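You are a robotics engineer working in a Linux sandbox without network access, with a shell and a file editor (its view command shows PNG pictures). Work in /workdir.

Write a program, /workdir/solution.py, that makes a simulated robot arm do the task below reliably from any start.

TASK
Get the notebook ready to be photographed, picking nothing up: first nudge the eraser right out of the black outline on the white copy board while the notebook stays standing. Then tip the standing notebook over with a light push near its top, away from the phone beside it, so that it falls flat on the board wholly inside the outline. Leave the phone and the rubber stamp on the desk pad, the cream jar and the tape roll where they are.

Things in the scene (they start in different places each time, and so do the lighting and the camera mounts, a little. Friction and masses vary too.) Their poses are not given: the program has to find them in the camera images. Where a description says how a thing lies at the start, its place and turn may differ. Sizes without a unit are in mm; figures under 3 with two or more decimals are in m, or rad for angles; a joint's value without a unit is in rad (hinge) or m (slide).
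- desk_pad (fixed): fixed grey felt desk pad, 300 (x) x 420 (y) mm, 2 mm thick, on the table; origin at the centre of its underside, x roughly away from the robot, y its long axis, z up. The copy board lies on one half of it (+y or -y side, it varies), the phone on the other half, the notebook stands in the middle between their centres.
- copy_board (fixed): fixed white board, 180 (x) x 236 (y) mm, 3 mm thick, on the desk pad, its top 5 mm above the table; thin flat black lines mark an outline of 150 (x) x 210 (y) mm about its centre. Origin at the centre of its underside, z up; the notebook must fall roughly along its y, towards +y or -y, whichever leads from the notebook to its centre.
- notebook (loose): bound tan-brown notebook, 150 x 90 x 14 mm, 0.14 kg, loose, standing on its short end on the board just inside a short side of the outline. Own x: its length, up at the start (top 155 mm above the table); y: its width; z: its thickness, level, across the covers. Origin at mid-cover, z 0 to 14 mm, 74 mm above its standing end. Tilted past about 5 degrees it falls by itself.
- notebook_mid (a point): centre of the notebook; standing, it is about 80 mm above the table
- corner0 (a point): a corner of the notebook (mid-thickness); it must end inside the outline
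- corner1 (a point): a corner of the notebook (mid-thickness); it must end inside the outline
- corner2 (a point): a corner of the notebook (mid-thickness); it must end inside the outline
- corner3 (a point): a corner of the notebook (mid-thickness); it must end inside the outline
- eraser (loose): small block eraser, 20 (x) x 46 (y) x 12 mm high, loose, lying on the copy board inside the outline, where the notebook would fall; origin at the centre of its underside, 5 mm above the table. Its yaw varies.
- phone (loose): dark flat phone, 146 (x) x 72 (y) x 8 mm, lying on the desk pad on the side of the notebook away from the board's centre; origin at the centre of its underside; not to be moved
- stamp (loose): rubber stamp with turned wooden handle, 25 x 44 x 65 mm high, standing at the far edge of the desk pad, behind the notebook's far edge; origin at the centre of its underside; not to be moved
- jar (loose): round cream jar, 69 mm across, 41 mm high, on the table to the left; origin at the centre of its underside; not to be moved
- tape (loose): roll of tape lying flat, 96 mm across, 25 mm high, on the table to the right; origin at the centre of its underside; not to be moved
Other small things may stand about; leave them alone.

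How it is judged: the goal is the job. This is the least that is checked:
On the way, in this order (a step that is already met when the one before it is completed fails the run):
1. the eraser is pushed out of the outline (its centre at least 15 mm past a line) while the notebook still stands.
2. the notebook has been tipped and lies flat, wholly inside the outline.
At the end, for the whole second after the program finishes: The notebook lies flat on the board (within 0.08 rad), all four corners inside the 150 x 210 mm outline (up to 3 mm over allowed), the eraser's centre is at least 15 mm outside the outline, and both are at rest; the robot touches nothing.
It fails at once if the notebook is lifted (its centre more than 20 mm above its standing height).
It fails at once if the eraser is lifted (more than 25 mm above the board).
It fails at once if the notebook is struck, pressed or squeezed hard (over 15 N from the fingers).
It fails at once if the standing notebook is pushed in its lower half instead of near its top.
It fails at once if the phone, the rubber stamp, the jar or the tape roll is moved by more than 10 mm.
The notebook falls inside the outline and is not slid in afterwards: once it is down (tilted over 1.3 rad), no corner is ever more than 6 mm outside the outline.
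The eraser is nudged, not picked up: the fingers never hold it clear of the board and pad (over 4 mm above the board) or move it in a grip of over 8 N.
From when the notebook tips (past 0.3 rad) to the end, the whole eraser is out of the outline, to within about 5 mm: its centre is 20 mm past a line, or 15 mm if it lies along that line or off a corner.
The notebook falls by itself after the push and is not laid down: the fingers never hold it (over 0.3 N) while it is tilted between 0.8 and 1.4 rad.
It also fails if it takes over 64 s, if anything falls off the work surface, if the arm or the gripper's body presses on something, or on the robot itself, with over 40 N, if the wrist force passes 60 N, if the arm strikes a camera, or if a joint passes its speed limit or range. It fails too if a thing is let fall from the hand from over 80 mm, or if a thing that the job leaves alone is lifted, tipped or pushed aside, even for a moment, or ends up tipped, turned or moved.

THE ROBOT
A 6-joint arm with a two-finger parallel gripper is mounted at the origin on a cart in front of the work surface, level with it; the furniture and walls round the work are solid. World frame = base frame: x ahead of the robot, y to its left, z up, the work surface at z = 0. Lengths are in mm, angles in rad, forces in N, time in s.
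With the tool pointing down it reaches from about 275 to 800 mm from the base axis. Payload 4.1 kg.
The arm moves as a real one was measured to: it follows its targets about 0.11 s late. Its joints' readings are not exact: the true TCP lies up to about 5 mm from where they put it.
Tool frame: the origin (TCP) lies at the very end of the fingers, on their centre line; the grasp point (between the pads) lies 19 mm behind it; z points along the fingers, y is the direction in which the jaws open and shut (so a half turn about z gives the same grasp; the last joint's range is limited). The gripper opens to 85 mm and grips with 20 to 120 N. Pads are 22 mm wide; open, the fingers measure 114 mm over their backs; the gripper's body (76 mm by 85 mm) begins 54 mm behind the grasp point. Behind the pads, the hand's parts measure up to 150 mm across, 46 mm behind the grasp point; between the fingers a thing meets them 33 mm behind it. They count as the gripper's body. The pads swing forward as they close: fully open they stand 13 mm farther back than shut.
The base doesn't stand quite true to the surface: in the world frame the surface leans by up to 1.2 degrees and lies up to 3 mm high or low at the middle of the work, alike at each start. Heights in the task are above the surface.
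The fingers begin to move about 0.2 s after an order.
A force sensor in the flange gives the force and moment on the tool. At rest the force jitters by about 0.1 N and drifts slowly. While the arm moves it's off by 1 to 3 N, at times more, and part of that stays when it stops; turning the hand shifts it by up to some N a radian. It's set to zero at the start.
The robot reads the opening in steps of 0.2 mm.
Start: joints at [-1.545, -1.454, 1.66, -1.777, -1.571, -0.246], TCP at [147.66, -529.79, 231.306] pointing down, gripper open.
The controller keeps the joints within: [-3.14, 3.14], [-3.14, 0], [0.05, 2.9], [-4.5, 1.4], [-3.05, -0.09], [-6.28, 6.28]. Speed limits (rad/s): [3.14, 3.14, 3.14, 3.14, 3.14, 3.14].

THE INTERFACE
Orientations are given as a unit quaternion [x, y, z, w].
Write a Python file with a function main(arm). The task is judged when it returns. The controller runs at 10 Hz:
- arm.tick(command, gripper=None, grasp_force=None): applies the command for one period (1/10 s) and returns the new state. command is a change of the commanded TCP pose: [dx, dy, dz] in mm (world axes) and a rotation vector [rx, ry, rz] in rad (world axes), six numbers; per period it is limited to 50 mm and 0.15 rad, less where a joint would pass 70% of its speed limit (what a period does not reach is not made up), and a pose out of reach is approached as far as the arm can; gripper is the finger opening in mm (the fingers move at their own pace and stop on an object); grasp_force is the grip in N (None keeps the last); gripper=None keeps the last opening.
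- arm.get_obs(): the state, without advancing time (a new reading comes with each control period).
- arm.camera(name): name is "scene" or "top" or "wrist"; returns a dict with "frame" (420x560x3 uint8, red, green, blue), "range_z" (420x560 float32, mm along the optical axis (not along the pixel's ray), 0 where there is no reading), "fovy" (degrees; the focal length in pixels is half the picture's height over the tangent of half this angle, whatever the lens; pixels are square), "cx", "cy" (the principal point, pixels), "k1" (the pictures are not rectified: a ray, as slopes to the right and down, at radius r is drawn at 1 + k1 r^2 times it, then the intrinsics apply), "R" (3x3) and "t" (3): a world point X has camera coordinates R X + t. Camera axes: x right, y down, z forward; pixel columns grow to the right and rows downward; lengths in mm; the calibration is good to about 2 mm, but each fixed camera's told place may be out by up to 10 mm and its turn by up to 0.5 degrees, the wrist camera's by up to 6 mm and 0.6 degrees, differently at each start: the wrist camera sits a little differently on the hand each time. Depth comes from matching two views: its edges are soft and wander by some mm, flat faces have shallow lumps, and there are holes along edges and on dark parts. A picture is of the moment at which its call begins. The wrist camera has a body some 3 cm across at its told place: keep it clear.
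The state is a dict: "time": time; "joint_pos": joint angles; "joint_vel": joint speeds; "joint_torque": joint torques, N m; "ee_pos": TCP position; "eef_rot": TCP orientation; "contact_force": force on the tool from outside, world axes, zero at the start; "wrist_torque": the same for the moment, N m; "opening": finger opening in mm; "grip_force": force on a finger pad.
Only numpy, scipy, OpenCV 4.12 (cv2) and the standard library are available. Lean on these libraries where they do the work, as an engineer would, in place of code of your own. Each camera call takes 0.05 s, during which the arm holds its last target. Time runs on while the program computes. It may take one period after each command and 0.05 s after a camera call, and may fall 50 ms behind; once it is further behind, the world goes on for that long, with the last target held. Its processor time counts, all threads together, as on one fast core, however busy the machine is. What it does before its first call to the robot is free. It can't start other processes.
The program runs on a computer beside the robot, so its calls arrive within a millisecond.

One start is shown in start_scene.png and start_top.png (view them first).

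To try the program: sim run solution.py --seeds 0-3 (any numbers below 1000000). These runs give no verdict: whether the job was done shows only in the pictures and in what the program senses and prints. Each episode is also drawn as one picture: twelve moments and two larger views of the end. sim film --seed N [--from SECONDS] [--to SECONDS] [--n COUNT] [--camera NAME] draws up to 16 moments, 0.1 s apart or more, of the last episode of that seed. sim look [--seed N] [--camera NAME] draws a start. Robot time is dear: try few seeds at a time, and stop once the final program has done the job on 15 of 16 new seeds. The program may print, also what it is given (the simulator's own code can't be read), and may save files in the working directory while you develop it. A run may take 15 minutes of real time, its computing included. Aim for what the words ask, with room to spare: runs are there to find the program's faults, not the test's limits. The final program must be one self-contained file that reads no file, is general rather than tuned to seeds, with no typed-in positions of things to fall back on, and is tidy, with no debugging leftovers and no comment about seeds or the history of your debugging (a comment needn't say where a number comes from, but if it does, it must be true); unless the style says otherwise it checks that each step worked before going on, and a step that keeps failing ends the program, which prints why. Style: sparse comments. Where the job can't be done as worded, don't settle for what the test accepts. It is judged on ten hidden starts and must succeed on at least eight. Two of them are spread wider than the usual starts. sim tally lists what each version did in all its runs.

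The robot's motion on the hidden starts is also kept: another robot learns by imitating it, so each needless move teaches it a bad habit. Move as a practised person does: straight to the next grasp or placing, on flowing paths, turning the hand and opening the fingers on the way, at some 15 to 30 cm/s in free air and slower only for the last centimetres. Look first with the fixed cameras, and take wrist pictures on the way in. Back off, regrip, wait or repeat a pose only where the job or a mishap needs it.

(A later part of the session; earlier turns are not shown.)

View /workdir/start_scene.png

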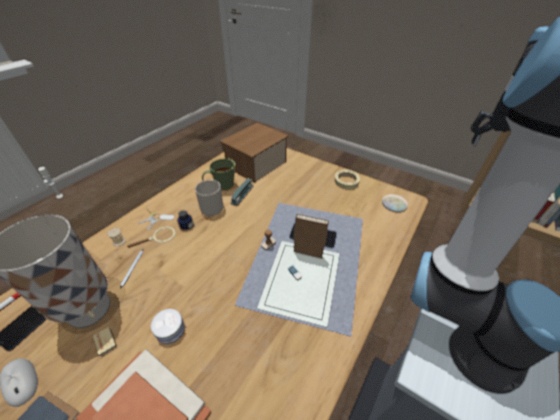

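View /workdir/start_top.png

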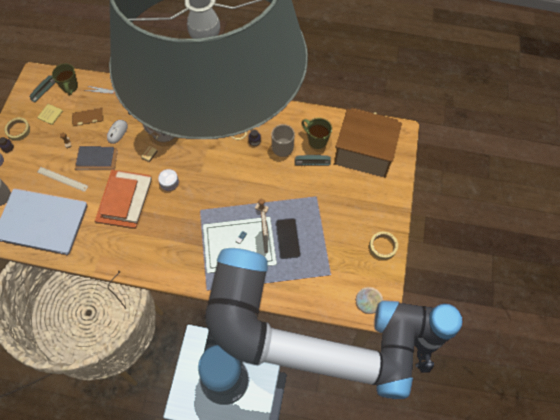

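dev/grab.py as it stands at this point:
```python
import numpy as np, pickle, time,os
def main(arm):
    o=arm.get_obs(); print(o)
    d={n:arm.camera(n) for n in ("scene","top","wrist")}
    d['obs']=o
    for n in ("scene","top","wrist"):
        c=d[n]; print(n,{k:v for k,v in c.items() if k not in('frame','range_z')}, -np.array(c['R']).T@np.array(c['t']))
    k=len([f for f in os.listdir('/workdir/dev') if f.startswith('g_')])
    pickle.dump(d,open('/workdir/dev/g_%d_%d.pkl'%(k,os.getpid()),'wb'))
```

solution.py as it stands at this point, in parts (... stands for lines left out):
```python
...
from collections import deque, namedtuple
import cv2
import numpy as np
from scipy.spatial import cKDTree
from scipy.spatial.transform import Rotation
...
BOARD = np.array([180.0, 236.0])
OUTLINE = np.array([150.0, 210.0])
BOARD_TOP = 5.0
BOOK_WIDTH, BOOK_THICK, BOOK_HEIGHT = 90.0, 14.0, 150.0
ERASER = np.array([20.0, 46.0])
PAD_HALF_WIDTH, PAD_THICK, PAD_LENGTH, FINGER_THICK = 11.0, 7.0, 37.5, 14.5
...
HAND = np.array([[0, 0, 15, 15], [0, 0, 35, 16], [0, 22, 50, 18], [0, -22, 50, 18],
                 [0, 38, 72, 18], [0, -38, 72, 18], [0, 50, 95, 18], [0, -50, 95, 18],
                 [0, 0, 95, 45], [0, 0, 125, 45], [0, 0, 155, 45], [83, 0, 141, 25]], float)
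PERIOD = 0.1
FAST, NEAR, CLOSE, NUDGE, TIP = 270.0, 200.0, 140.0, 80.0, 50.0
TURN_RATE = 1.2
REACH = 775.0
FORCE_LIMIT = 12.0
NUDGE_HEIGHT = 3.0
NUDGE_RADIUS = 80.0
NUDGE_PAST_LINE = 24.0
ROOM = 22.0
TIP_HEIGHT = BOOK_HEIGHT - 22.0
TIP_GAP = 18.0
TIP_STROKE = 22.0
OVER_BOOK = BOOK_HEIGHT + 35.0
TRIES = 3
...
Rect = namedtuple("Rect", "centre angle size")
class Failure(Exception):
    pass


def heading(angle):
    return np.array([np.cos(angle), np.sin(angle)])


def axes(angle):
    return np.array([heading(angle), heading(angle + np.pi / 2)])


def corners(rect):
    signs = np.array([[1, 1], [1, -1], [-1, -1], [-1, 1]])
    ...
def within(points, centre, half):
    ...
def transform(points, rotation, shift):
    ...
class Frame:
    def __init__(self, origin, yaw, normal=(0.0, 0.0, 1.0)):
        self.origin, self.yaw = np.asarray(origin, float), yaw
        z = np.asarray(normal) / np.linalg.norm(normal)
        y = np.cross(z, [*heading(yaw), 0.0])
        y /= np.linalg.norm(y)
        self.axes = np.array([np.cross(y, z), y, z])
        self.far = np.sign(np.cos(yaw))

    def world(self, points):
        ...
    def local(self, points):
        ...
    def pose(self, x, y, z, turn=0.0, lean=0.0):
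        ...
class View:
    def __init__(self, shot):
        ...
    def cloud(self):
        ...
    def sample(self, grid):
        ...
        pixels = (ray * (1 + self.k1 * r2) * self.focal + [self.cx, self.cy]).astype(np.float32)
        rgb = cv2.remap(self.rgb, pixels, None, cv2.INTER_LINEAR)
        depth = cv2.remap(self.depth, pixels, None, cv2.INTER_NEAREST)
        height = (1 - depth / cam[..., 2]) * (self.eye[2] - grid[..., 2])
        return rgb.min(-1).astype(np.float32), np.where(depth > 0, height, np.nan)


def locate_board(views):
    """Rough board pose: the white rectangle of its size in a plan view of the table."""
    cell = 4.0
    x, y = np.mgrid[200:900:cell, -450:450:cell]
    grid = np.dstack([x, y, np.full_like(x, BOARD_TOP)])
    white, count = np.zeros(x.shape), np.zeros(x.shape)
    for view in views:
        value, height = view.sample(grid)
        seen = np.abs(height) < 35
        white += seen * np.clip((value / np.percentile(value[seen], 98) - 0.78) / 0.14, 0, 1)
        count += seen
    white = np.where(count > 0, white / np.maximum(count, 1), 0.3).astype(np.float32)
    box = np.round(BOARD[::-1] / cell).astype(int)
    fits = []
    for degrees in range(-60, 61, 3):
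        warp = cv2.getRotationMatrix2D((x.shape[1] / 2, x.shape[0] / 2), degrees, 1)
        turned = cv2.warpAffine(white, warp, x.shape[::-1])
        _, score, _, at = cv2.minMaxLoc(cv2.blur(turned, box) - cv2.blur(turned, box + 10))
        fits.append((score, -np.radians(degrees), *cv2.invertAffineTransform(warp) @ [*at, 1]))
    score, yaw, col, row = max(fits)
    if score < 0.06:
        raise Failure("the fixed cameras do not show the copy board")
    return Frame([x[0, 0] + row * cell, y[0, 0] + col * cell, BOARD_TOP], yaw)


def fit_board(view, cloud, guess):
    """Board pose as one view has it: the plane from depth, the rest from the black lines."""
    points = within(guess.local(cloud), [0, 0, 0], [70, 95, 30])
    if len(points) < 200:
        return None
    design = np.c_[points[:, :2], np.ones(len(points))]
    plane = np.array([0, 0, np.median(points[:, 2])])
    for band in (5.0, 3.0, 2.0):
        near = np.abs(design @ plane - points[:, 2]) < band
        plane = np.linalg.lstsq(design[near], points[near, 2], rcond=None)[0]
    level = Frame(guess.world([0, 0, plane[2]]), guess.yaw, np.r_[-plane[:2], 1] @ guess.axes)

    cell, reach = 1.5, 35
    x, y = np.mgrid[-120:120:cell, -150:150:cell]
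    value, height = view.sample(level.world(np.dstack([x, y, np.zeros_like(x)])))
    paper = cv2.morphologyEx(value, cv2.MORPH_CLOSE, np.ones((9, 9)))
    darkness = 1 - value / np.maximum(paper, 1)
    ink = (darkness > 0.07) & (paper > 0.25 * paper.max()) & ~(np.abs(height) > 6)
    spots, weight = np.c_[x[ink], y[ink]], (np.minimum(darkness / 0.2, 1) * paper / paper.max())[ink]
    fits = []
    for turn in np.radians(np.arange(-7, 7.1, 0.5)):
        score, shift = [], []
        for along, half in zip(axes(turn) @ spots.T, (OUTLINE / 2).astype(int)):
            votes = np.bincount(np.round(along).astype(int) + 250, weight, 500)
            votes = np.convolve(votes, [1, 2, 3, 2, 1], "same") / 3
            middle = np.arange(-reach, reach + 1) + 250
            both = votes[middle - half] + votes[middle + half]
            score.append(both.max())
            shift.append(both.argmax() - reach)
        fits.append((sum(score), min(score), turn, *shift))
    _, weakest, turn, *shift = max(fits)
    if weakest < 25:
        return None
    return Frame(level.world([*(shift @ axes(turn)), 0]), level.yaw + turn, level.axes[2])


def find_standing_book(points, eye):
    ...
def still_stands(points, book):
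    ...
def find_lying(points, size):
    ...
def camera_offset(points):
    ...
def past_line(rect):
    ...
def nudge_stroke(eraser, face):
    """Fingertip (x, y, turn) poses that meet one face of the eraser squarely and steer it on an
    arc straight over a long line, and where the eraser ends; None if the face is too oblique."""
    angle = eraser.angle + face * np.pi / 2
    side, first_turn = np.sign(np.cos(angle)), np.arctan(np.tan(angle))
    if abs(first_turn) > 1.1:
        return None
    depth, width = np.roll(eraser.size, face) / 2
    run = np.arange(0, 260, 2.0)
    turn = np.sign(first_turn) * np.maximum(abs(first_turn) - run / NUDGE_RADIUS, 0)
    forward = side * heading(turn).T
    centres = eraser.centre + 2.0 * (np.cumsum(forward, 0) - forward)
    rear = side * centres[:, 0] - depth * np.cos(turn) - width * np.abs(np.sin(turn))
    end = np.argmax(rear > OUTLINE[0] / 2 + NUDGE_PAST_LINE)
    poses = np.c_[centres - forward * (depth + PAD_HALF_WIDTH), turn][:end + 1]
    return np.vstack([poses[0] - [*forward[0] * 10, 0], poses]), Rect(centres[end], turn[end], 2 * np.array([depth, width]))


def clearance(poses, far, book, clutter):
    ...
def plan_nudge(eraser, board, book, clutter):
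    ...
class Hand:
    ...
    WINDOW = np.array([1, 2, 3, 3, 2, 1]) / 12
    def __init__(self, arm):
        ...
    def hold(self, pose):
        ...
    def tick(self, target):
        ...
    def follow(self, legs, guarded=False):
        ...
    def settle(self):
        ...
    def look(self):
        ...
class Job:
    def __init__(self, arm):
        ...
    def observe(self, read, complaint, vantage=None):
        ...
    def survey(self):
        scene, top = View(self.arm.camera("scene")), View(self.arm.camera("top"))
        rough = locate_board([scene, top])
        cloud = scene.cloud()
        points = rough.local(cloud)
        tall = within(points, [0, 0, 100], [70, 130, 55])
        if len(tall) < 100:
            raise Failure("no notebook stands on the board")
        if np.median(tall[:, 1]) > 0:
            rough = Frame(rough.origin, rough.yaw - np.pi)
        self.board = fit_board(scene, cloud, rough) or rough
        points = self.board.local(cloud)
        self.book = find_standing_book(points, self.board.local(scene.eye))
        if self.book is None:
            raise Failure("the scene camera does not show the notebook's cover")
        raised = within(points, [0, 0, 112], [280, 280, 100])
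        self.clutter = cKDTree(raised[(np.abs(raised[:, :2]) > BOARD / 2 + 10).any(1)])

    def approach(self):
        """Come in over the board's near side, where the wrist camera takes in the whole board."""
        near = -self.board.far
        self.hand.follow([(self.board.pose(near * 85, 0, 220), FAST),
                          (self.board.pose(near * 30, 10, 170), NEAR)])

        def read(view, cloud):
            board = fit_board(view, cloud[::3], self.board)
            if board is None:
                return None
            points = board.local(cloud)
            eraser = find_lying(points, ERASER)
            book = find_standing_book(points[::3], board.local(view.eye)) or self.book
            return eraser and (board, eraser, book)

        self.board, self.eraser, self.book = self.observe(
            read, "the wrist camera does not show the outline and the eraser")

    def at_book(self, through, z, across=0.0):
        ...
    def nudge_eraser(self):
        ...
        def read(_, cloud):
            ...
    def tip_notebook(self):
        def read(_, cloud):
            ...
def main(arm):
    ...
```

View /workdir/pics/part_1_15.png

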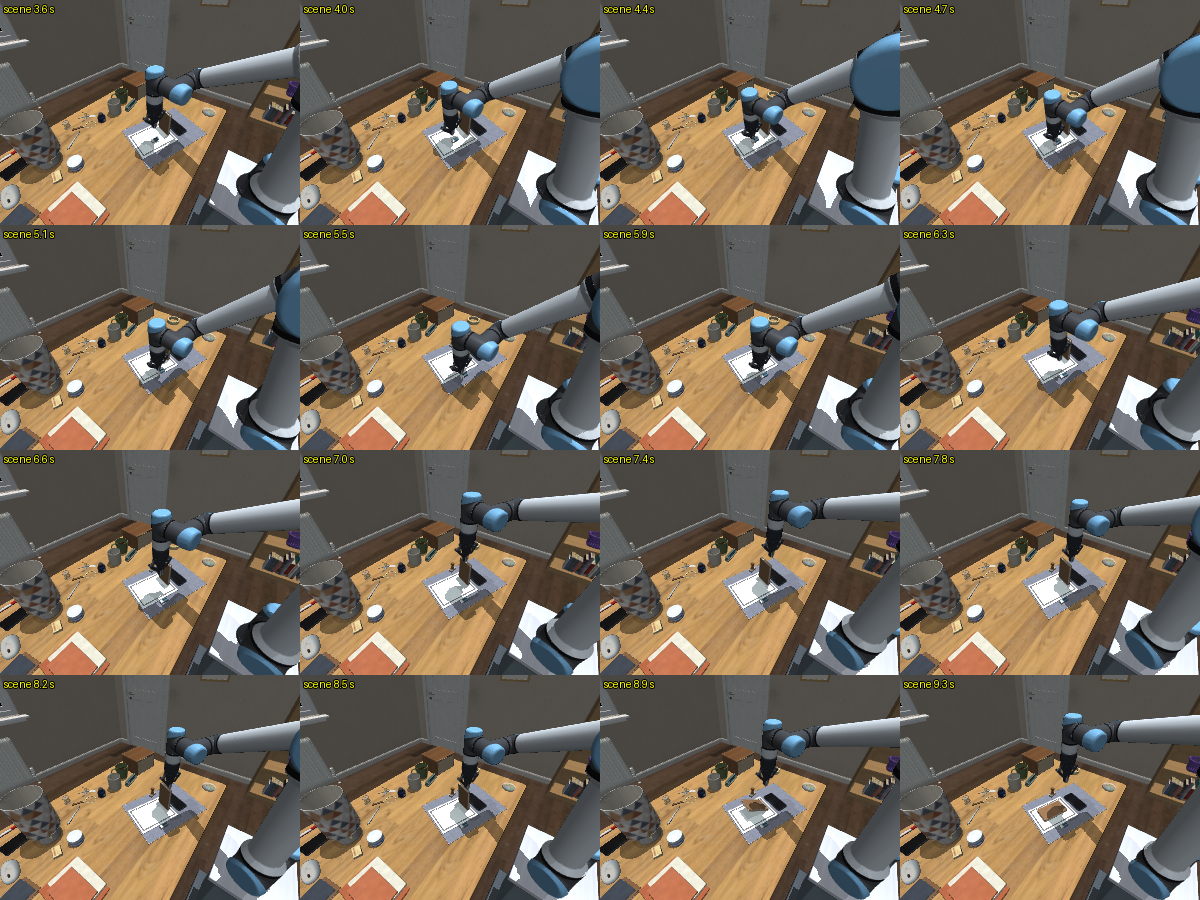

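```bash
cd /workdir; python3 - <<'E'
s=open('solution.py').read()
def R(a,b,n=1):
    global s
    assert s.count(a)==n,(a,s.count(a)); s=s.replace(a,b)
R('''        if self.book is None:
            raise Failure("the scene camera does not show the notebook's cover")
''','')
R("len(tall) < 100","len(tall) < 40")
R("return eraser and (board, eraser, book)","return eraser and book and (board, eraser, book)")
R("show the outline and the eraser","show the outline, the eraser and the notebook")
R('''    return np.vstack([poses[0] - [*forward[0] * 10, 0], poses]), Rect(centres[end], turn[end], 2 * np.array([depth, width]))
''','''    run_up = poses[0] - [*forward[0] * 10, 0]
    return np.vstack([run_up, poses]), Rect(centres[end], turn[end], np.roll(eraser.size, face))
''')
R("def axes(angle)","def axes(angle)")
R("        self.far = np.sign(np.cos(yaw))\n","        self.far = np.sign(np.cos(yaw))  # +1 if x points away from the robot\n")
open('solution.py','w').write(s)
E
sim run solution.py --seeds 100-107
```

```text
seed 100: ran (11.75 s)
  peaks (forces smoothed over 0.04 s; joint_speed as a share of its limit): {'wrist_N': 1.57, 'joint_speed': 0.35}
  printed:
    The eraser is 20 mm clear of the outline.
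    The notebook lies flat, 22 mm inside the outline.
seed 101: ran (10.05 s)
  peaks (forces smoothed over 0.04 s; joint_speed as a share of its limit): {'wrist_N': 1.65, 'joint_speed': 0.18}
  printed:
    The eraser is 16 mm clear of the outline.
    The notebook lies flat, 17 mm inside the outline.
seed 102: ran (9.92 s, 0.07 s of it while the program computed)
  peaks (forces smoothed over 0.04 s; joint_speed as a share of its limit): {'wrist_N': 1.54, 'joint_speed': 0.33}
  printed:
    The eraser is 15 mm clear of the outline.
    The notebook lies flat, 18 mm inside the outline.
seed 103: ran (10.25 s)
  peaks (forces smoothed over 0.04 s; joint_speed as a share of its limit): {'wrist_N': 1.64, 'joint_speed': 0.2}
  printed:
    The eraser is 21 mm clear of the outline.
    The notebook lies flat, 13 mm inside the outline.
seed 104: ran (10.95 s)
  peaks (forces smoothed over 0.04 s; joint_speed as a share of its limit): {'wrist_N': 1.56, 'joint_speed': 0.25}
  printed:
    The eraser is 18 mm clear of the outline.
    The notebook lies flat, 20 mm inside the outline.
seed 105: ran (10.95 s)
  peaks (forces smoothed over 0.04 s; joint_speed as a share of its limit): {'wrist_N': 1.55, 'joint_speed': 0.24}
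  printed:
    The eraser is 18 mm clear of the outline.
    The notebook lies flat, 22 mm inside the outline.
seed 106: ran (11.15 s)
  peaks (forces smoothed over 0.04 s; joint_speed as a share of its limit): {'wrist_N': 1.59, 'joint_speed': 0.25}
  printed:
    The eraser is 18 mm clear of the outline.
    The notebook lies flat, 14 mm inside the outline.
seed 107: ran (10.05 s)
  peaks (forces smoothed over 0.04 s; joint_speed as a share of its limit): {'wrist_N': 1.69, 'joint_speed': 0.18}
  printed:
    The eraser is 16 mm clear of the outline.
    The notebook lies flat, 12 mm inside the outline.
seed 100 drawn, picture: /workdir/pics/film_31_100.png
seed 101 drawn, picture: /workdir/pics/film_31_101.png
seed 102 drawn, picture: /workdir/pics/film_31_102.png
seed 103 drawn, picture: /workdir/pics/film_31_103.png
seed 104 drawn, picture: /workdir/pics/film_31_104.png
seed 105 drawn, picture: /workdir/pics/film_31_105.png
seed 106 drawn, picture: /workdir/pics/film_31_106.png
seed 107 drawn, picture: /workdir/pics/film_31_107.png
8 run
```

```bash
cd /workdir; sim run solution.py --seeds 108-115 | grep -v drawn; python3 - <<'E'
import cv2,glob,numpy as np
ims=[cv2.resize(cv2.imread(glob.glob('pics/film_*_%d.png'%s)[0])[675:,:600],(480,360)) for s in range(100,116)]
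cv2.imwrite('dev/a.png',np.vstack([np.hstack(ims[i:i+4]) for i in range(0,16,4)]))
E
sim tally
```

View /workdir/dev/a.png

```text
seed 108: ran (10.35 s)
  peaks (forces smoothed over 0.04 s; joint_speed as a share of its limit): {'wrist_N': 1.48, 'joint_speed': 0.23}
  printed:
    The eraser is 19 mm clear of the outline.
    The notebook lies flat, 14 mm inside the outline.
seed 109: ran (10.75 s)
  peaks (forces smoothed over 0.04 s; joint_speed as a share of its limit): {'wrist_N': 1.65, 'joint_speed': 0.22}
  printed:
    The eraser is 16 mm clear of the outline.
    The notebook lies flat, 12 mm inside the outline.
seed 110: ran (11.25 s)
  peaks (forces smoothed over 0.04 s; joint_speed as a share of its limit): {'wrist_N': 1.64, 'joint_speed': 0.34}
  printed:
    The eraser is 17 mm clear of the outline.
    The notebook lies flat, 25 mm inside the outline.
seed 111: ran (1.4 s)
  peaks (forces smoothed over 0.04 s; joint_speed as a share of its limit): {'wrist_N': 0.02, 'joint_speed': 0.0}
  printed:
    Stopped: no notebook stands on the board.
seed 112: ran (10.95 s)
  peaks (forces smoothed over 0.04 s; joint_speed as a share of its limit): {'wrist_N': 1.59, 'joint_speed': 0.21}
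  printed:
    The eraser is 18 mm clear of the outline.
    The notebook lies flat, 18 mm inside the outline.
seed 113: ran (10.35 s)
  peaks (forces smoothed over 0.04 s; joint_speed as a share of its limit): {'wrist_N': 1.54, 'joint_speed': 0.35}
  printed:
    The eraser is 17 mm clear of the outline.
    The notebook lies flat, 20 mm inside the outline.
seed 114: ran (10.45 s)
  peaks (forces smoothed over 0.04 s; joint_speed as a share of its limit): {'wrist_N': 1.63, 'joint_speed': 0.21}
  printed:
    The eraser is 16 mm clear of the outline.
    The notebook lies flat, 13 mm inside the outline.
seed 115: ran (10.05 s)
  peaks (forces smoothed over 0.04 s; joint_speed as a share of its limit): {'wrist_N': 1.67, 'joint_speed': 0.2}
  printed:
    The eraser is 22 mm clear of the outline.
    The notebook lies flat, 19 mm inside the outline.
8 run
version 1, dev/grab.py: 6 runs, on seeds 0-5; peak wrist force 0 N, highest fall 0 mm, largest shift of a thing to be left alone 0 mm
version 2, dev/look.py: 2 runs, on seeds 3-4; peak wrist force 1 N, highest fall 0 mm, largest shift of a thing to be left alone 0 mm
version 3, dev/dbg.py: 3 runs, on seeds 2-4; peak wrist force 69 N, highest fall 36 mm, largest shift of a thing to be left alone 0 mm
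version 4, dev/dbg.py: 2 runs, on seeds 3-4; peak wrist force 2 N, highest fall 31 mm, largest shift of a thing to be left alone 0 mm
version 5, dev/touch.py: 1 runs, on seeds 0; peak wrist force 7 N, highest fall 0 mm, largest shift of a thing to be left alone 0 mm
version 6, dev/dbg.py: 6 runs, on seeds 10-15; peak wrist force 2 N, highest fall 34 mm, largest shift of a thing to be left alone 0 mm
version 7, dev/dbg.py: 2 runs, on seeds 13,15; peak wrist force 2 N, highest fall 32 mm, largest shift of a thing to be left alone 0 mm
version 8, dev/retry.py: 1 runs, on seeds 16; peak wrist force 2 N, highest fall 30 mm, largest shift of a thing to be left alone 0 mm
version 9, solution.py as it stands: 16 runs, on seeds 100-115; peak wrist force 2 N, highest fall 36 mm, largest shift of a thing to be left alone 0 mm
Traceback (most recent call last):
  File "<stdin>", line 2, in <module>
IndexError: list index out of range
```

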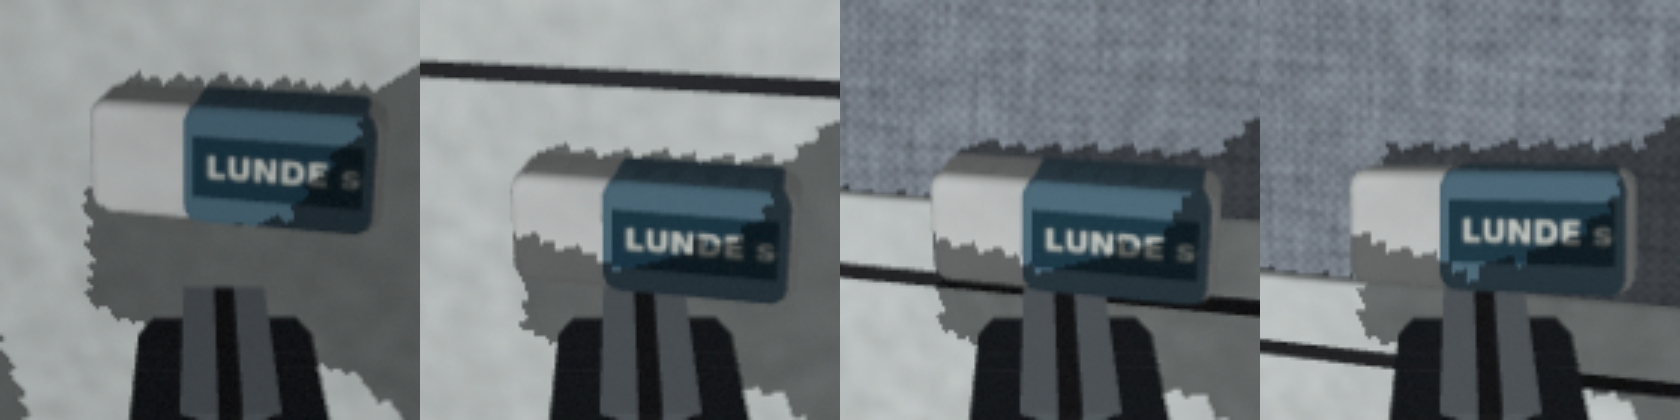

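```bash
cd /workdir; ls pics | grep _1[01][0-9]; sim look --seed 111 --camera top; sim look --seed 111 --camera scene; python3 - <<'E'
import cv2,glob,numpy as np
ims=[]
for s in range(100,116):
    f=glob.glob('pics/film_*_%d.png'%s)
    ims.append(cv2.resize(cv2.imread(f[0])[675:,:600],(480,360)) if f else np.zeros((360,480,3),'u1'))
cv2.imwrite('dev/m.png',np.vstack([np.hstack(ims[i:i+4]) for i in range(0,16,4)]))
E
```

View /workdir/dev/m.png

```text
film_31_100.png
film_31_101.png
film_31_102.png
film_31_103.png
film_31_104.png
film_31_105.png
film_31_106.png
film_31_107.png
film_39_108.png
film_39_109.png
film_39_110.png
film_39_112.png
film_39_113.png
film_39_114.png
film_39_115.png
picture: /workdir/pics/look_1.png
picture: /workdir/pics/look_2.png
```

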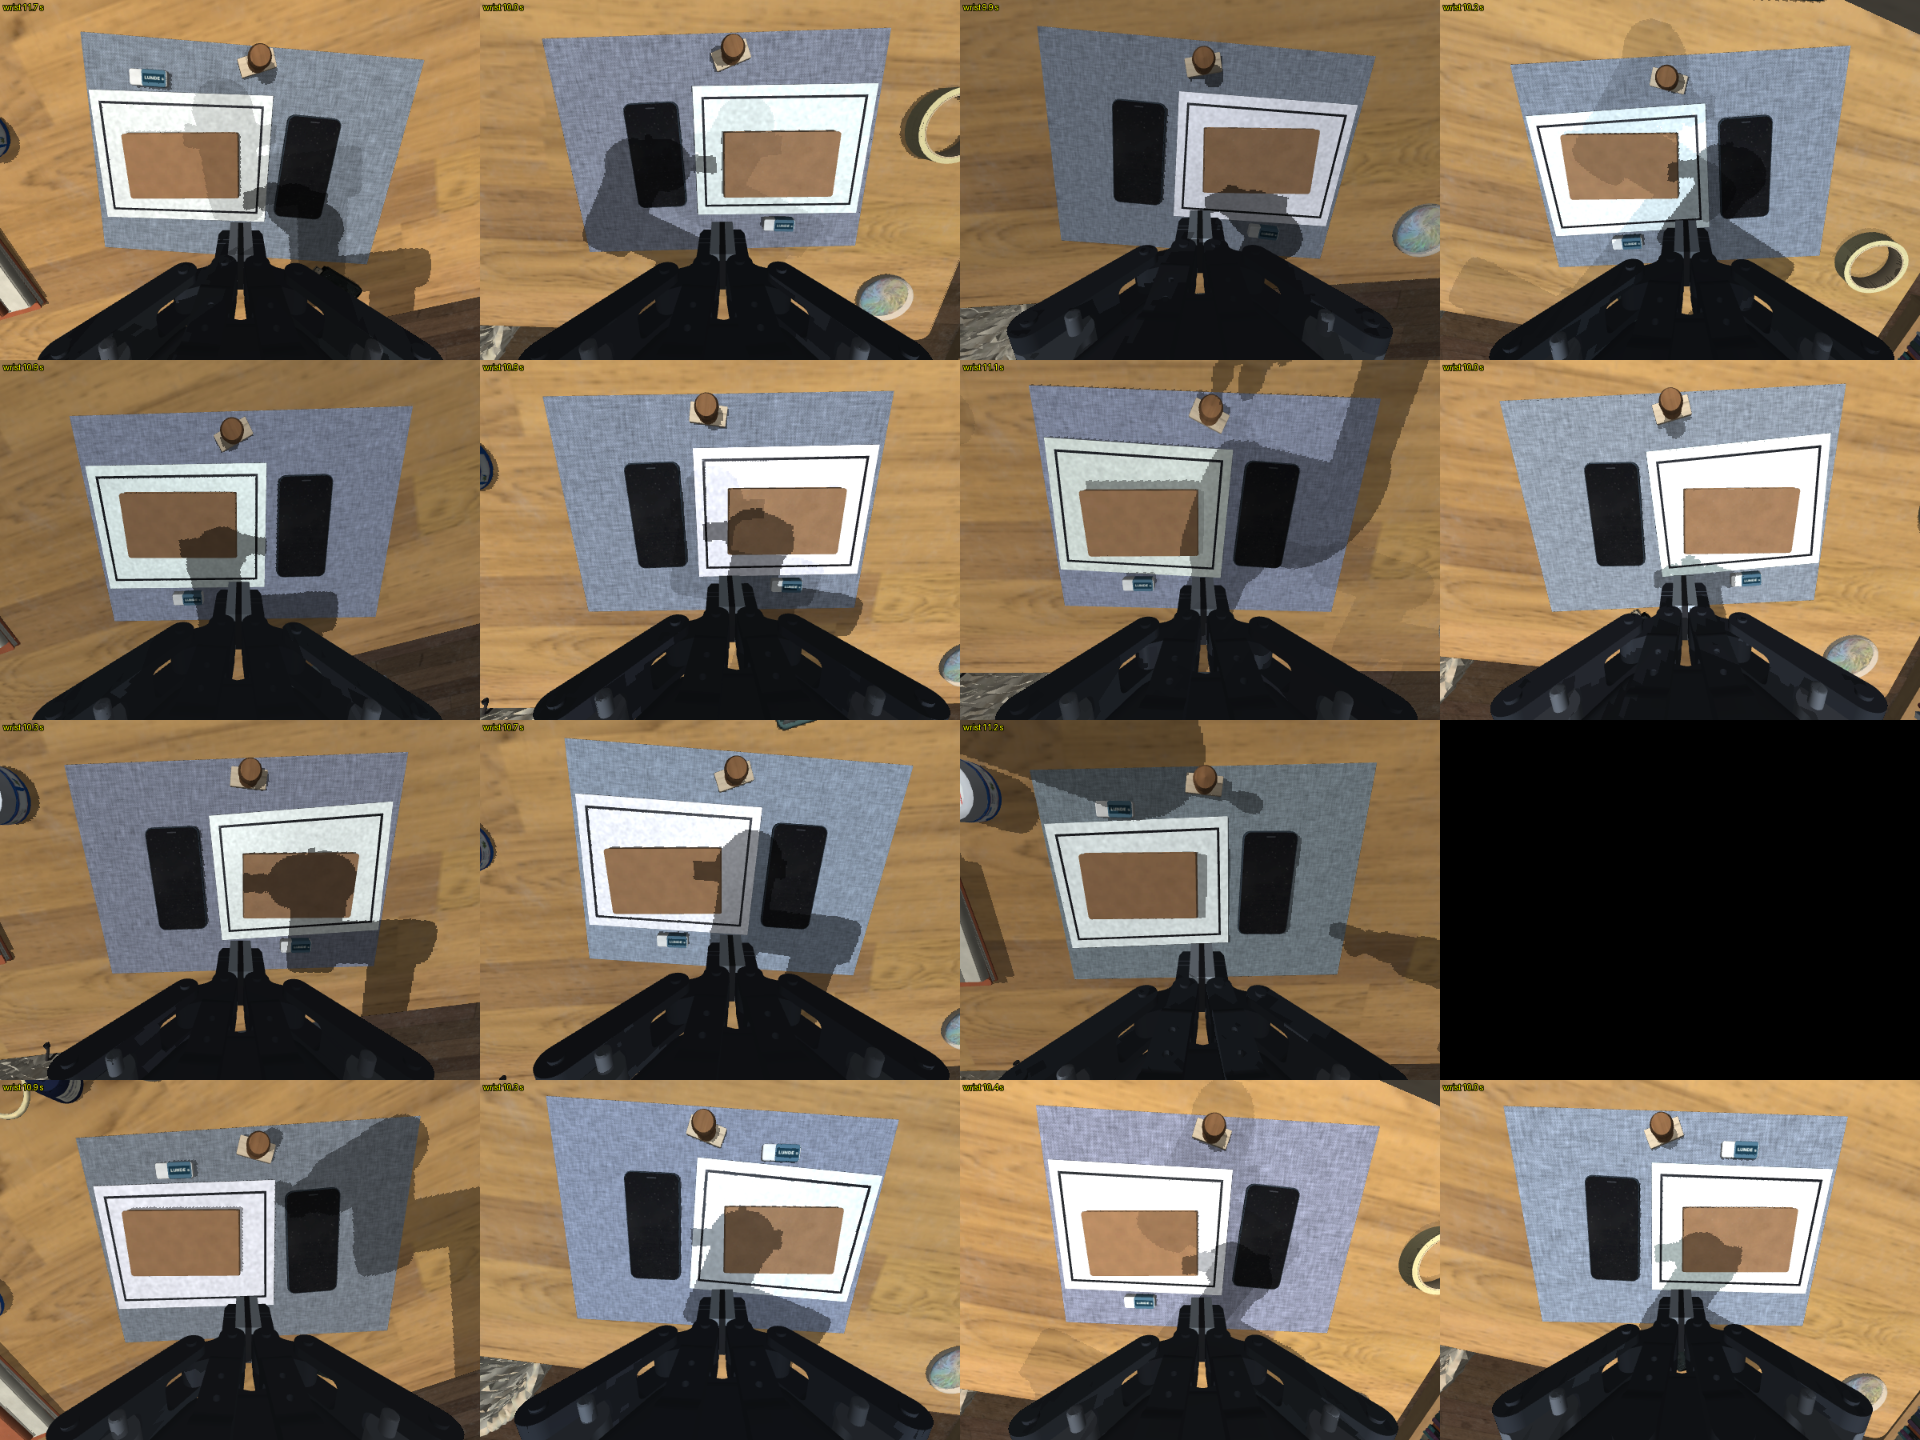

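View /workdir/pics/look_1.png

View /workdir/pics/look_2.png

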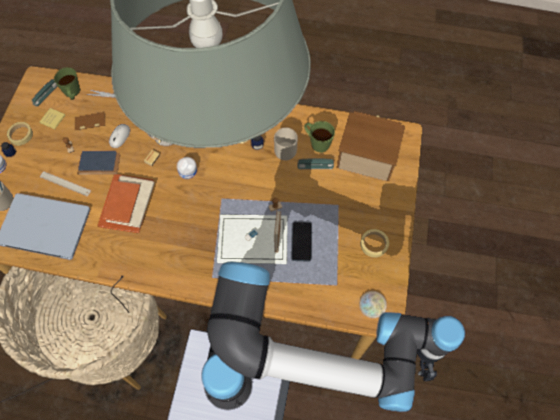

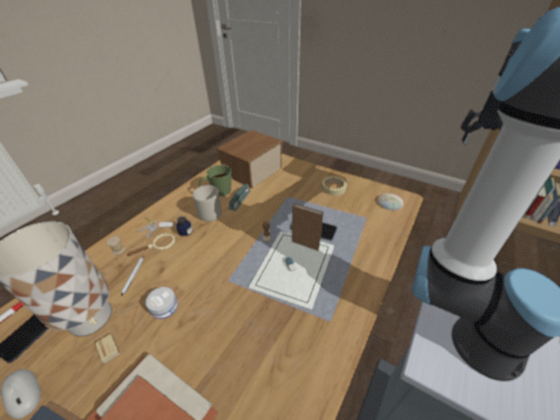

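```bash
cd /workdir; sim run dev/grab.py --seeds 111 >/dev/null; cat > dev/d.py <<'E'
import sys;sys.path.insert(0,'.')
from solution import *
import glob,pickle
d=pickle.load(open(glob.glob('dev/g_6*')[0],'rb'));vs=[View(d['scene']),View(d['top'])]
g=locate_board(vs);print(g.origin,g.yaw)
x, y = np.mgrid[200:900:4., -450:450:4.];grid = np.dstack([x, y, np.full_like(x, BOARD_TOP)]);r=[]
for v in vs:
    val,h=v.sample(grid);seen=abs(h)<35;p=np.percentile(val[seen],98);print(p)
    r.append(np.hstack([val*seen,255*seen*np.clip((val/p-.78)/.14,0,1)]))
cv2.imwrite('dev/a.png',cv2.resize(np.vstack(r).astype('u1'),None,fx=2.5,fy=2.5))
E
python3 dev/d.py
```

View /workdir/dev/a.png

```text
[503.98591689  84.30127019   5.        ] 1.0471975511965976
201.0
222.0
```

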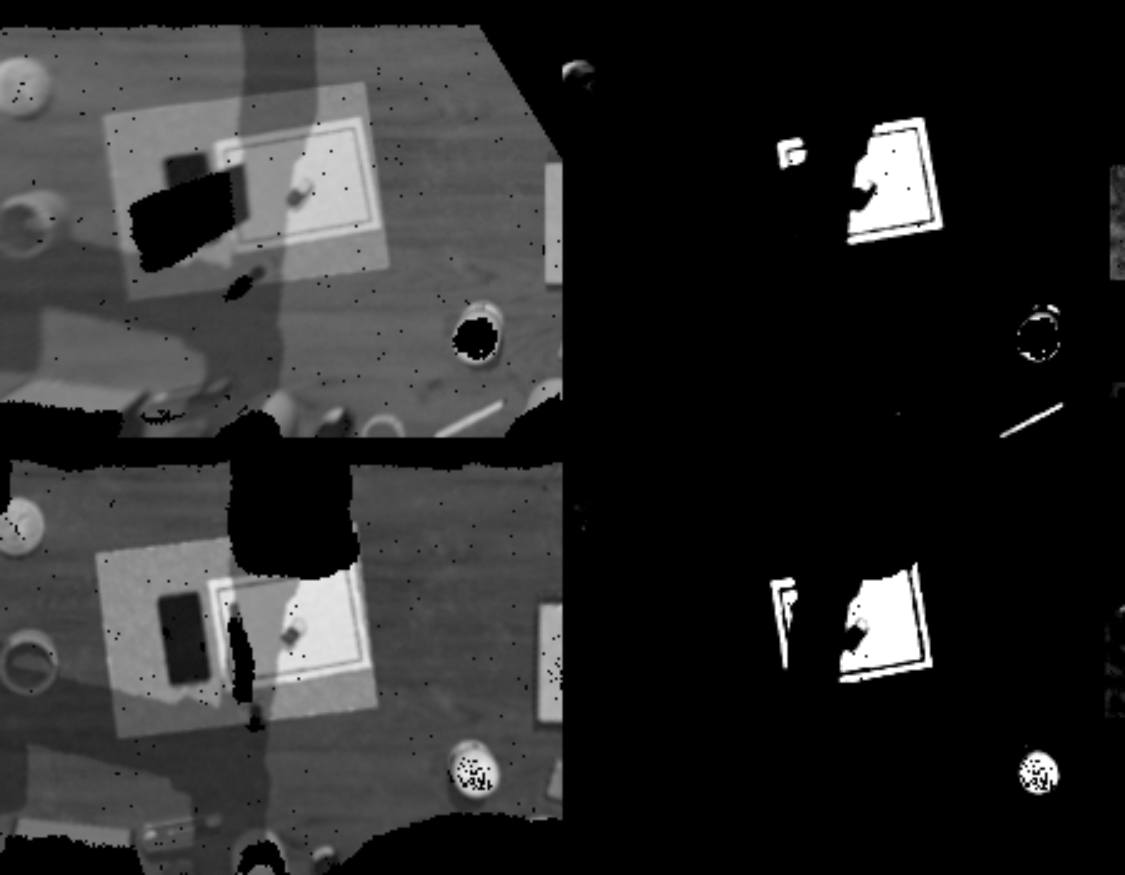

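```bash
cd /workdir; cp solution.py dev/old.py; python3 - <<'E'
s=open('solution.py').read()
def R(a,b,n=1):
    global s
    assert s.count(a)==n,(a,s.count(a)); s=s.replace(a,b)
a=s.index("def locate_board");b=s.index("def fit_board")
s=s[:a]+'''def ink(value, width):
    """Strength (0 to 1) of thin dark lines on a light ground, in light and shade alike."""
    ground = cv2.morphologyEx(value, cv2.MORPH_CLOSE, np.ones((width, width)))
    contrast = 1 - value / np.maximum(ground, 1)
    return np.clip((contrast - 0.04) / 0.1, 0, 1) * np.clip(ground / (0.25 * ground.max()) - 0.8, 0, 1)


def locate_board(views):
    """Rough board pose: the best match to the outline in a plan view of the table."""
    cell = 3.0
    x, y = np.mgrid[200:900:cell, -450:450:cell]
    grid = np.dstack([x, y, np.full_like(x, BOARD_TOP)])
    boxes = [np.round(OUTLINE[::-1] / cell).astype(int) + grow for grow in (3, -3, -9)]
    fits = []
    for view in views:
        value, height = view.sample(grid)
        lines = ink(value, 5) * (np.abs(height) < 35)
        for degrees in range(-60, 61, 3):
            warp = cv2.getRotationMatrix2D((x.shape[1] / 2, x.shape[0] / 2), degrees, 1)
            turned = cv2.warpAffine(lines, warp, x.shape[::-1])
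            outer, inner, blank = (cv2.boxFilter(turned, -1, box, normalize=False) for box in boxes)
            _, score, _, at = cv2.minMaxLoc((outer - inner) - (inner - blank))
            fits.append((score, -np.radians(degrees), *cv2.invertAffineTransform(warp) @ [*at, 1]))
    score, yaw, col, row = max(fits)
    if score * cell < 0.5 * OUTLINE.sum():
        raise Failure("the fixed cameras do not show the outline")
    return Frame([x[0, 0] + row * cell, y[0, 0] + col * cell, BOARD_TOP], yaw)


'''+s[b:]
a=s.index("    paper = cv2.morph");b=s.index("    fits = []\n    for turn")
s=s[:a]+'''    lines = ink(value, 9) * ~(np.abs(height) > 6)
    spots, weight = np.c_[x[lines > 0], y[lines > 0]], lines[lines > 0]
'''+s[b:]
open('solution.py','w').write(s)
E
cat > dev/d.py <<'E'
import sys;sys.path[:0]=['.','dev']
import solution as S, old as O, numpy as np, cv2, glob, pickle, time
np.set_printoptions(precision=2,suppress=True,linewidth=200)
import builtins
def mx(f,*a,**k):
    r=builtins.max(f,*a,**k)
    if isinstance(f,list) and len(f)>40 and len(r)==4:
        F=np.array(f);far=np.hypot(F[:,2]-r[2],F[:,3]-r[3])*3>45;far|=abs(F[:,1]-r[1])>.3
        print('   score',round(r[0]),'rival',round(F[far,0].max()),end=' |')
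    if isinstance(f,list) and len(r)==5:print(' w',round(r[1]),end='')
    return r
S.max=mx
fmt=lambda b:b and np.r_[b.origin,b.yaw]
for f in sorted(glob.glob('dev/[glr]_*')):
    d=pickle.load(open(f,'rb'))
    if 'log' in d: W=[(c,o) for n,c,o in d['shots'][2:3]];d={n:c for n,c,o in d['shots'][:2]}
    else: W=d.get('shots',[])[:2]
    vs=[S.View(d['scene']),S.View(d['top'])];print(f)
    for v in vs:
        try:print(fmt(S.locate_board([v])))
        except S.Failure:print('fail')
    t=time.process_time();g=S.locate_board(vs);t=time.process_time()-t;b=S.fit_board(vs[0],vs[0].cloud(),g)
    print(round(t,2),fmt(b),'old',fmt(O.fit_board(vs[0],vs[0].cloud(),g)))
    for c,o in W:
        v=S.View(c);print('   wrist',fmt(S.fit_board(v,v.cloud()[::3],b)),fmt(O.fit_board(v,v.cloud()[::3],b)))
E
OMP_NUM_THREADS=1 python3 dev/d.py
```

```text
dev/g_0_896.pkl
   score 284 rival 114 |[602.86 -72.39   5.     0.05]
   score 401 rival 81 |[597.34 -81.69   5.     0.05]
   score 401 rival 114 | w 2000.21 [602.75 -70.39   4.02   0.05] old [602.75 -70.39   4.02   0.05]
dev/g_1_895.pkl
   score 292 rival 145 |[533.35 -12.5    5.    -0.37]
   score 363 rival 72 |[551.88 -22.83   5.    -0.37]
   score 363 rival 145 | w 3670.17 [535.65 -17.68  -3.5   -0.37] old [535.65 -17.68  -3.5   -0.37]
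dev/g_2_890.pkl
   score 286 rival 101 |[619.72 -13.52   5.    -0.37]
   score 435 rival 96 |[632.   -15.02   5.    -0.37]
   score 435 rival 101 | w 3070.2 [617.83 -12.94   7.43  -0.36] old [617.83 -12.94   7.43  -0.36]
dev/g_3_893.pkl
   score 255 rival 102 |[598.16 -14.03   5.     0.37]
   score 411 rival 84 |[586.09  -1.22   5.     0.31]
   score 411 rival 102 | w 1850.18 [600.24 -16.21  -1.86   0.36] old [600.24 -16.21  -1.86   0.36]
dev/g_4_931.pkl
   score 336 rival 120 |[551.55  45.89   5.    -0.21]
   score 444 rival 160 |[542.13  44.82   5.    -0.21]
   score 444 rival 160 | w 2440.2 [551.78  46.78   5.91  -0.22] old [551.78  46.78   5.91  -0.22]
dev/g_5_928.pkl
   score 232 rival 93 |[597.37 -88.49   5.    -0.37]
   score 419 rival 120 |[582.29 -85.92   5.    -0.37]
   score 419 rival 120 | w 2410.18 [591.33 -81.89  11.13  -0.37] old [593.52 -81.58  11.11  -0.36]
dev/g_6_2015.pkl
   score 408 rival 87 |[495.47  24.62   5.     0.16]
   score 400 rival 83 |[497.81   9.8    5.     0.16]
   score 408 rival 87 | w 2340.17 [493.7   29.4    9.85   0.16] old [493.7   29.4    9.85   0.16]
dev/l_584_-83.pkl
   score 232 rival 93 |[597.37 -88.49   5.    -0.37]
   score 419 rival 120 |[582.29 -85.92   5.    -0.37]
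   score 419 rival 120 | w 2410.19 [591.33 -81.89  11.13  -0.37] old [593.52 -81.58  11.11  -0.36]
 w 324   wrist [596.87 -84.02   3.83  -0.37] [596.87 -84.02   3.83  -0.37]
 w 252   wrist [596.87 -84.02   3.87  -0.37] [596.87 -84.02   3.87  -0.37]
dev/l_600_-82.pkl
   score 284 rival 114 |[602.86 -72.39   5.     0.05]
   score 401 rival 81 |[597.34 -81.69   5.     0.05]
   score 401 rival 114 | w 2000.19 [602.75 -70.39   4.02   0.05] old [602.75 -70.39   4.02   0.05]
 w 269   wrist [599.89 -72.53  10.78   0.03] [599.89 -72.53  10.78   0.03]
 w 201   wrist [599.9  -73.5   10.85   0.03] [599.9  -73.5   10.85   0.03]
dev/r_520_-129.pkl
   score 201 rival 86 |[ 515.28 -133.3     5.     -0.26]
   score 380 rival 95 |[ 533.65 -122.69    5.     -0.26]
   score 380 rival 95 | w 1230.22 [ 514.32 -130.39    6.72   -0.24] old [ 514.32 -130.39    6.72   -0.24]
 w 258   wrist [ 519.91 -132.79   12.29   -0.24] [ 519.91 -132.79   12.29   -0.24]
dev/r_528_22.pkl
   score 274 rival 111 |[519.54  18.5    5.    -0.37]
   score 405 rival 149 |[525.57  25.83   5.    -0.37]
   score 405 rival 149 | w 2420.2 [521.63  15.56  -0.4   -0.37] old [521.63  15.56  -0.4   -0.37]
 w 246   wrist [531.17  25.7   11.44  -0.37] [530.79  26.84  11.45  -0.38]
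dev/r_647_16.pkl
   score 193 rival 138 |[644.27  26.4    5.    -0.1 ]
   score 366 rival 101 |[642.07   5.51   5.    -0.1 ]
   score 366 rival 138 | w 2010.18 [650.23  19.91  -5.64  -0.08] old [650.23  19.91  -5.64  -0.08]
 w 237   wrist [644.97  14.91  11.24  -0.08] [645.02  15.95  11.24  -0.09]
```

```bash
cd /workdir; sim run solution.py --seeds 111,200-206 | grep -v -e drawn -e printed
```

```text
seed 111: ran (10.75 s)
  peaks (forces smoothed over 0.04 s; joint_speed as a share of its limit): {'wrist_N': 1.64, 'joint_speed': 0.36}
    The eraser is 16 mm clear of the outline.
    The notebook lies flat, 24 mm inside the outline.
seed 200: ran (11.67 s, 0.12 s of it while the program computed)
  peaks (forces smoothed over 0.04 s; joint_speed as a share of its limit): {'wrist_N': 1.52, 'joint_speed': 0.26}
    The eraser is 16 mm clear of the outline.
    The notebook lies flat, 14 mm inside the outline.
seed 201: ran (10.83 s, 0.08 s of it while the program computed)
  peaks (forces smoothed over 0.04 s; joint_speed as a share of its limit): {'wrist_N': 1.62, 'joint_speed': 0.38}
    The eraser is 16 mm clear of the outline.
    The notebook lies flat, 19 mm inside the outline.
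seed 202: ran (10.22 s, 0.07 s of it while the program computed)
  peaks (forces smoothed over 0.04 s; joint_speed as a share of its limit): {'wrist_N': 1.63, 'joint_speed': 0.18}
    The eraser is 18 mm clear of the outline.
    The notebook lies flat, 13 mm inside the outline.
seed 203: ran (10.65 s)
  peaks (forces smoothed over 0.04 s; joint_speed as a share of its limit): {'wrist_N': 1.6, 'joint_speed': 0.27}
    The eraser is 17 mm clear of the outline.
    The notebook lies flat, 23 mm inside the outline.
seed 204: ran (11.52 s, 0.07 s of it while the program computed)
  peaks (forces smoothed over 0.04 s; joint_speed as a share of its limit): {'wrist_N': 1.55, 'joint_speed': 0.25}
    The eraser is 20 mm clear of the outline.
    The notebook lies flat, 21 mm inside the outline.
seed 205: ran (10.72 s, 0.07 s of it while the program computed)
  peaks (forces smoothed over 0.04 s; joint_speed as a share of its limit): {'wrist_N': 1.58, 'joint_speed': 0.19}
    The eraser is 17 mm clear of the outline.
    The notebook lies flat, 19 mm inside the outline.
seed 206: ran (11.15 s)
  peaks (forces smoothed over 0.04 s; joint_speed as a share of its limit): {'wrist_N': 1.52, 'joint_speed': 0.23}
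    The eraser is 18 mm clear of the outline.
    The notebook lies flat, 22 mm inside the outline.
8 run
```

```bash
cd /workdir; sim run solution.py --seeds 207-215 | grep -v -e drawn -e printed; python3 - <<'E'
import cv2,glob,numpy as np
ims=[]
for s in range(200,216):
    f=glob.glob('pics/film_*_%d.png'%s)
    ims.append(cv2.resize(cv2.imread(f[0])[675:,:600],(480,360)) if f else np.zeros((360,480,3),'u1'))
cv2.imwrite('dev/m.png',np.vstack([np.hstack(ims[i:i+4]) for i in range(0,16,4)]))
E
sim tally | tail -2; grep -n "BOARD\b" solution.py
```

View /workdir/dev/m.png

```text
seed 207: ran (10.23 s, 0.08 s of it while the program computed)
  peaks (forces smoothed over 0.04 s; joint_speed as a share of its limit): {'wrist_N': 1.65, 'joint_speed': 0.21}
    The eraser is 17 mm clear of the outline.
    The notebook lies flat, 20 mm inside the outline.
seed 208: ran (10.34 s, 0.09 s of it while the program computed)
  peaks (forces smoothed over 0.04 s; joint_speed as a share of its limit): {'wrist_N': 1.62, 'joint_speed': 0.18}
    The eraser is 19 mm clear of the outline.
    The notebook lies flat, 26 mm inside the outline.
seed 209: ran (10.35 s)
  peaks (forces smoothed over 0.04 s; joint_speed as a share of its limit): {'wrist_N': 1.4, 'joint_speed': 0.25}
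    The eraser is 18 mm clear of the outline.
    The notebook lies flat, 26 mm inside the outline.
seed 210: ran (10.63 s, 0.08 s of it while the program computed)
  peaks (forces smoothed over 0.04 s; joint_speed as a share of its limit): {'wrist_N': 1.65, 'joint_speed': 0.35}
    The eraser is 15 mm clear of the outline.
    The notebook lies flat, 18 mm inside the outline.
seed 211: ran (10.95 s)
  peaks (forces smoothed over 0.04 s; joint_speed as a share of its limit): {'wrist_N': 2.06, 'joint_speed': 0.24}
    The eraser is 18 mm clear of the outline.
    The notebook lies flat, 26 mm inside the outline.
seed 212: ran (10.65 s)
  peaks (forces smoothed over 0.04 s; joint_speed as a share of its limit): {'wrist_N': 1.66, 'joint_speed': 0.2}
    The eraser is 20 mm clear of the outline.
    The notebook lies flat, 23 mm inside the outline.
seed 213: ran (11.45 s)
  peaks (forces smoothed over 0.04 s; joint_speed as a share of its limit): {'wrist_N': 1.58, 'joint_speed': 0.23}
    The eraser is 17 mm clear of the outline.
    The notebook lies flat, 25 mm inside the outline.
seed 214: ran (10.15 s)
  peaks (forces smoothed over 0.04 s; joint_speed as a share of its limit): {'wrist_N': 1.66, 'joint_speed': 0.2}
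    The eraser is 22 mm clear of the outline.
    The notebook lies flat, 27 mm inside the outline.
seed 215: ran (10.25 s)
  peaks (forces smoothed over 0.04 s; joint_speed as a share of its limit): {'wrist_N': 1.64, 'joint_speed': 0.31}
    The eraser is 17 mm clear of the outline.
    The notebook lies flat, 20 mm inside the outline.
9 run
version 9, solution.py: 16 runs, on seeds 100-115; peak wrist force 2 N, highest fall 36 mm, largest shift of a thing to be left alone 0 mm
version 10, solution.py as it stands: 17 runs, on seeds 111,200-215; peak wrist force 2 N, highest fall 36 mm, largest shift of a thing to be left alone 0 mm
16:BOARD = np.array([180.0, 236.0])
393:        self.clutter = cKDTree(raised[(np.abs(raised[:, :2]) > BOARD / 2 + 10).any(1)])
```

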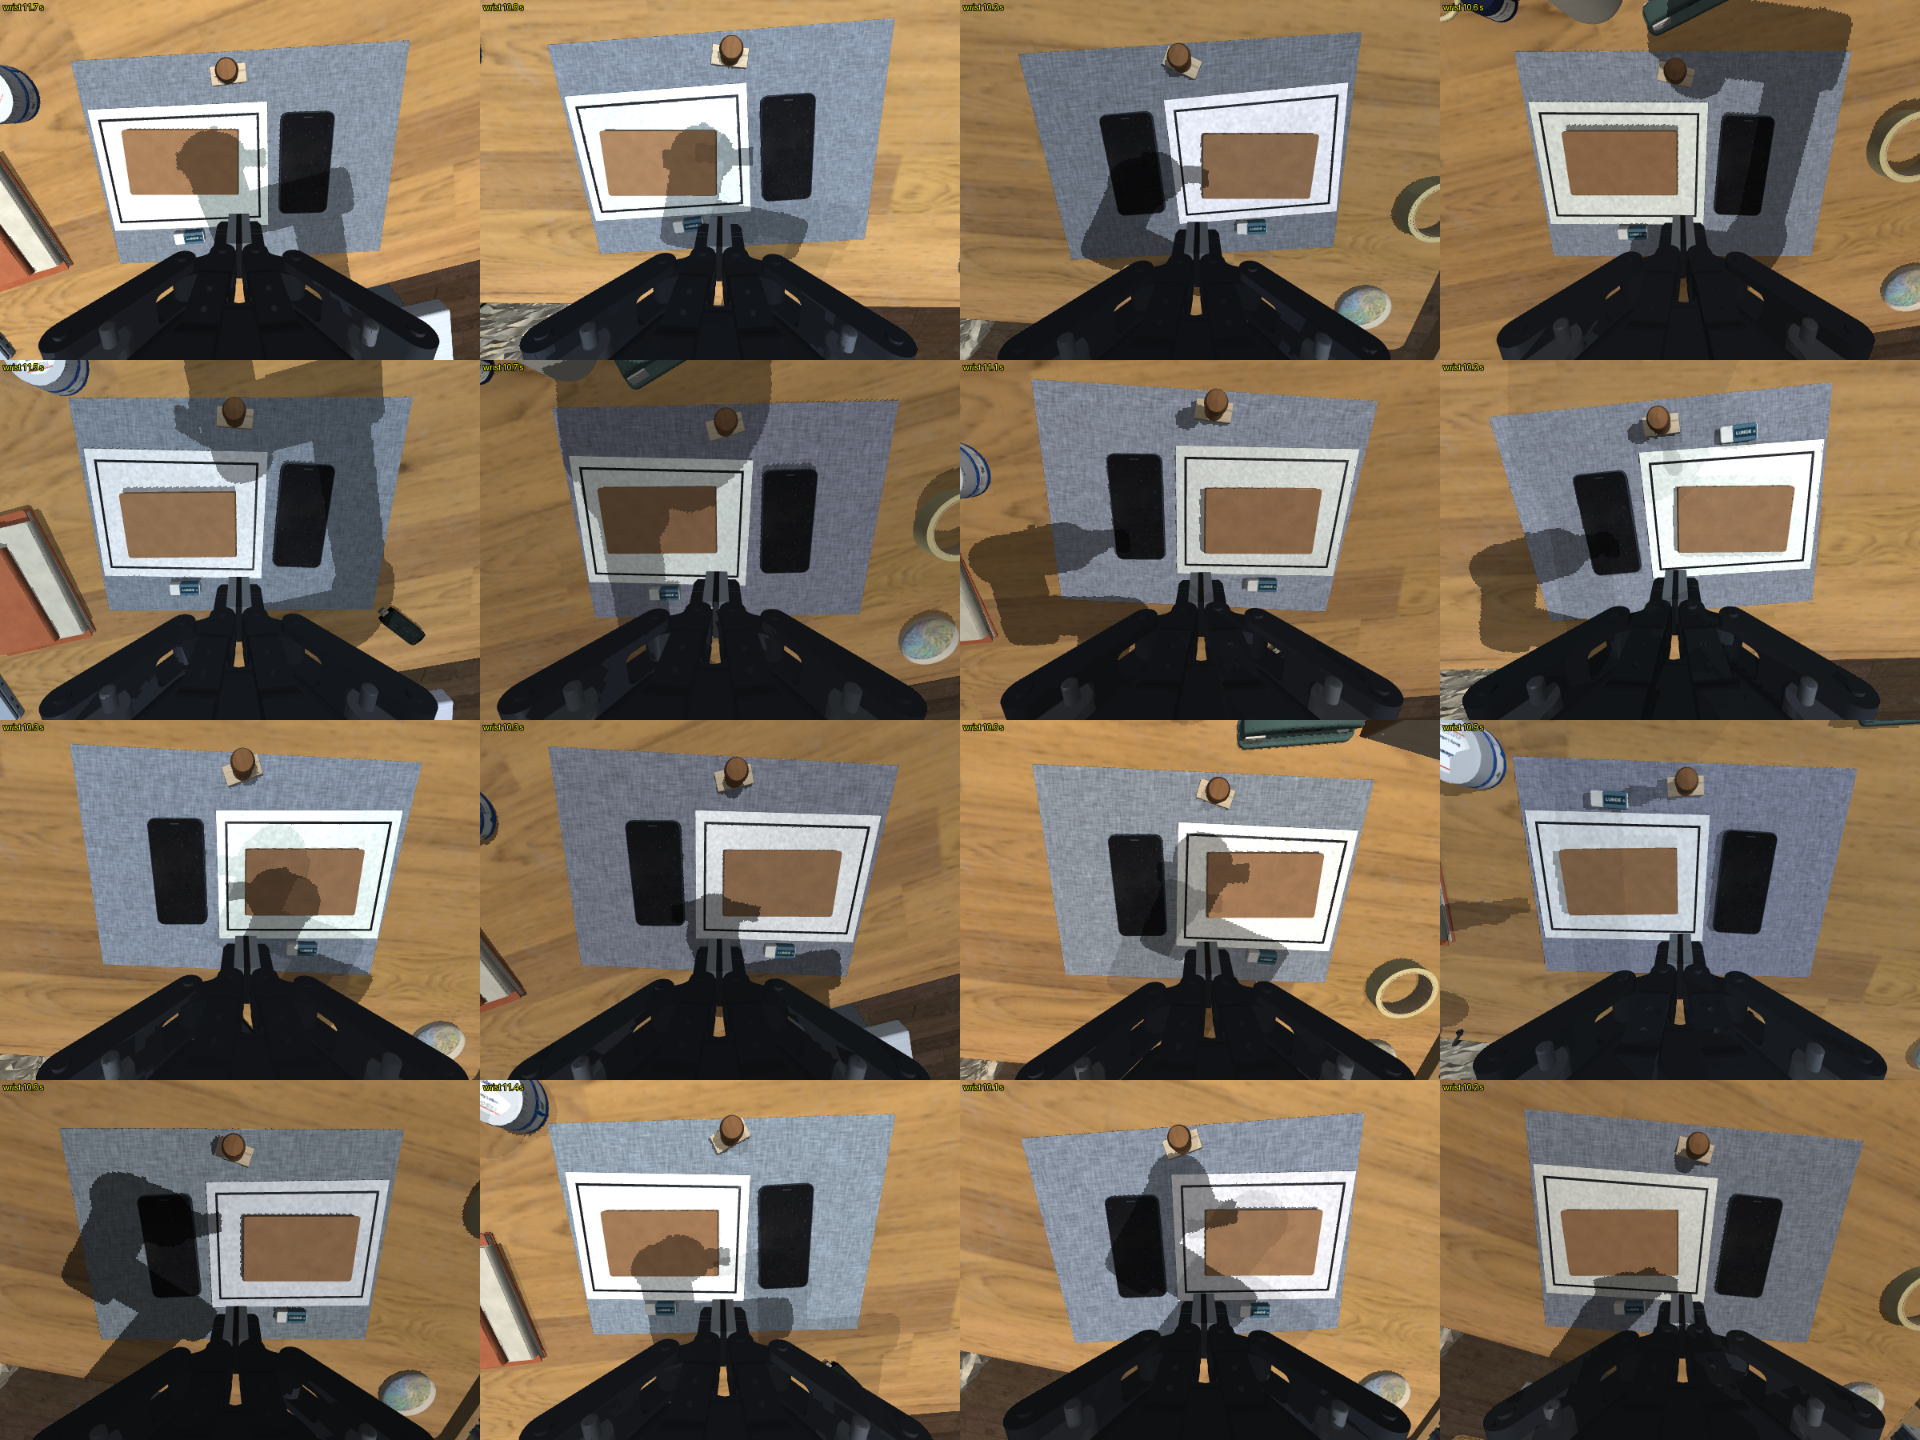

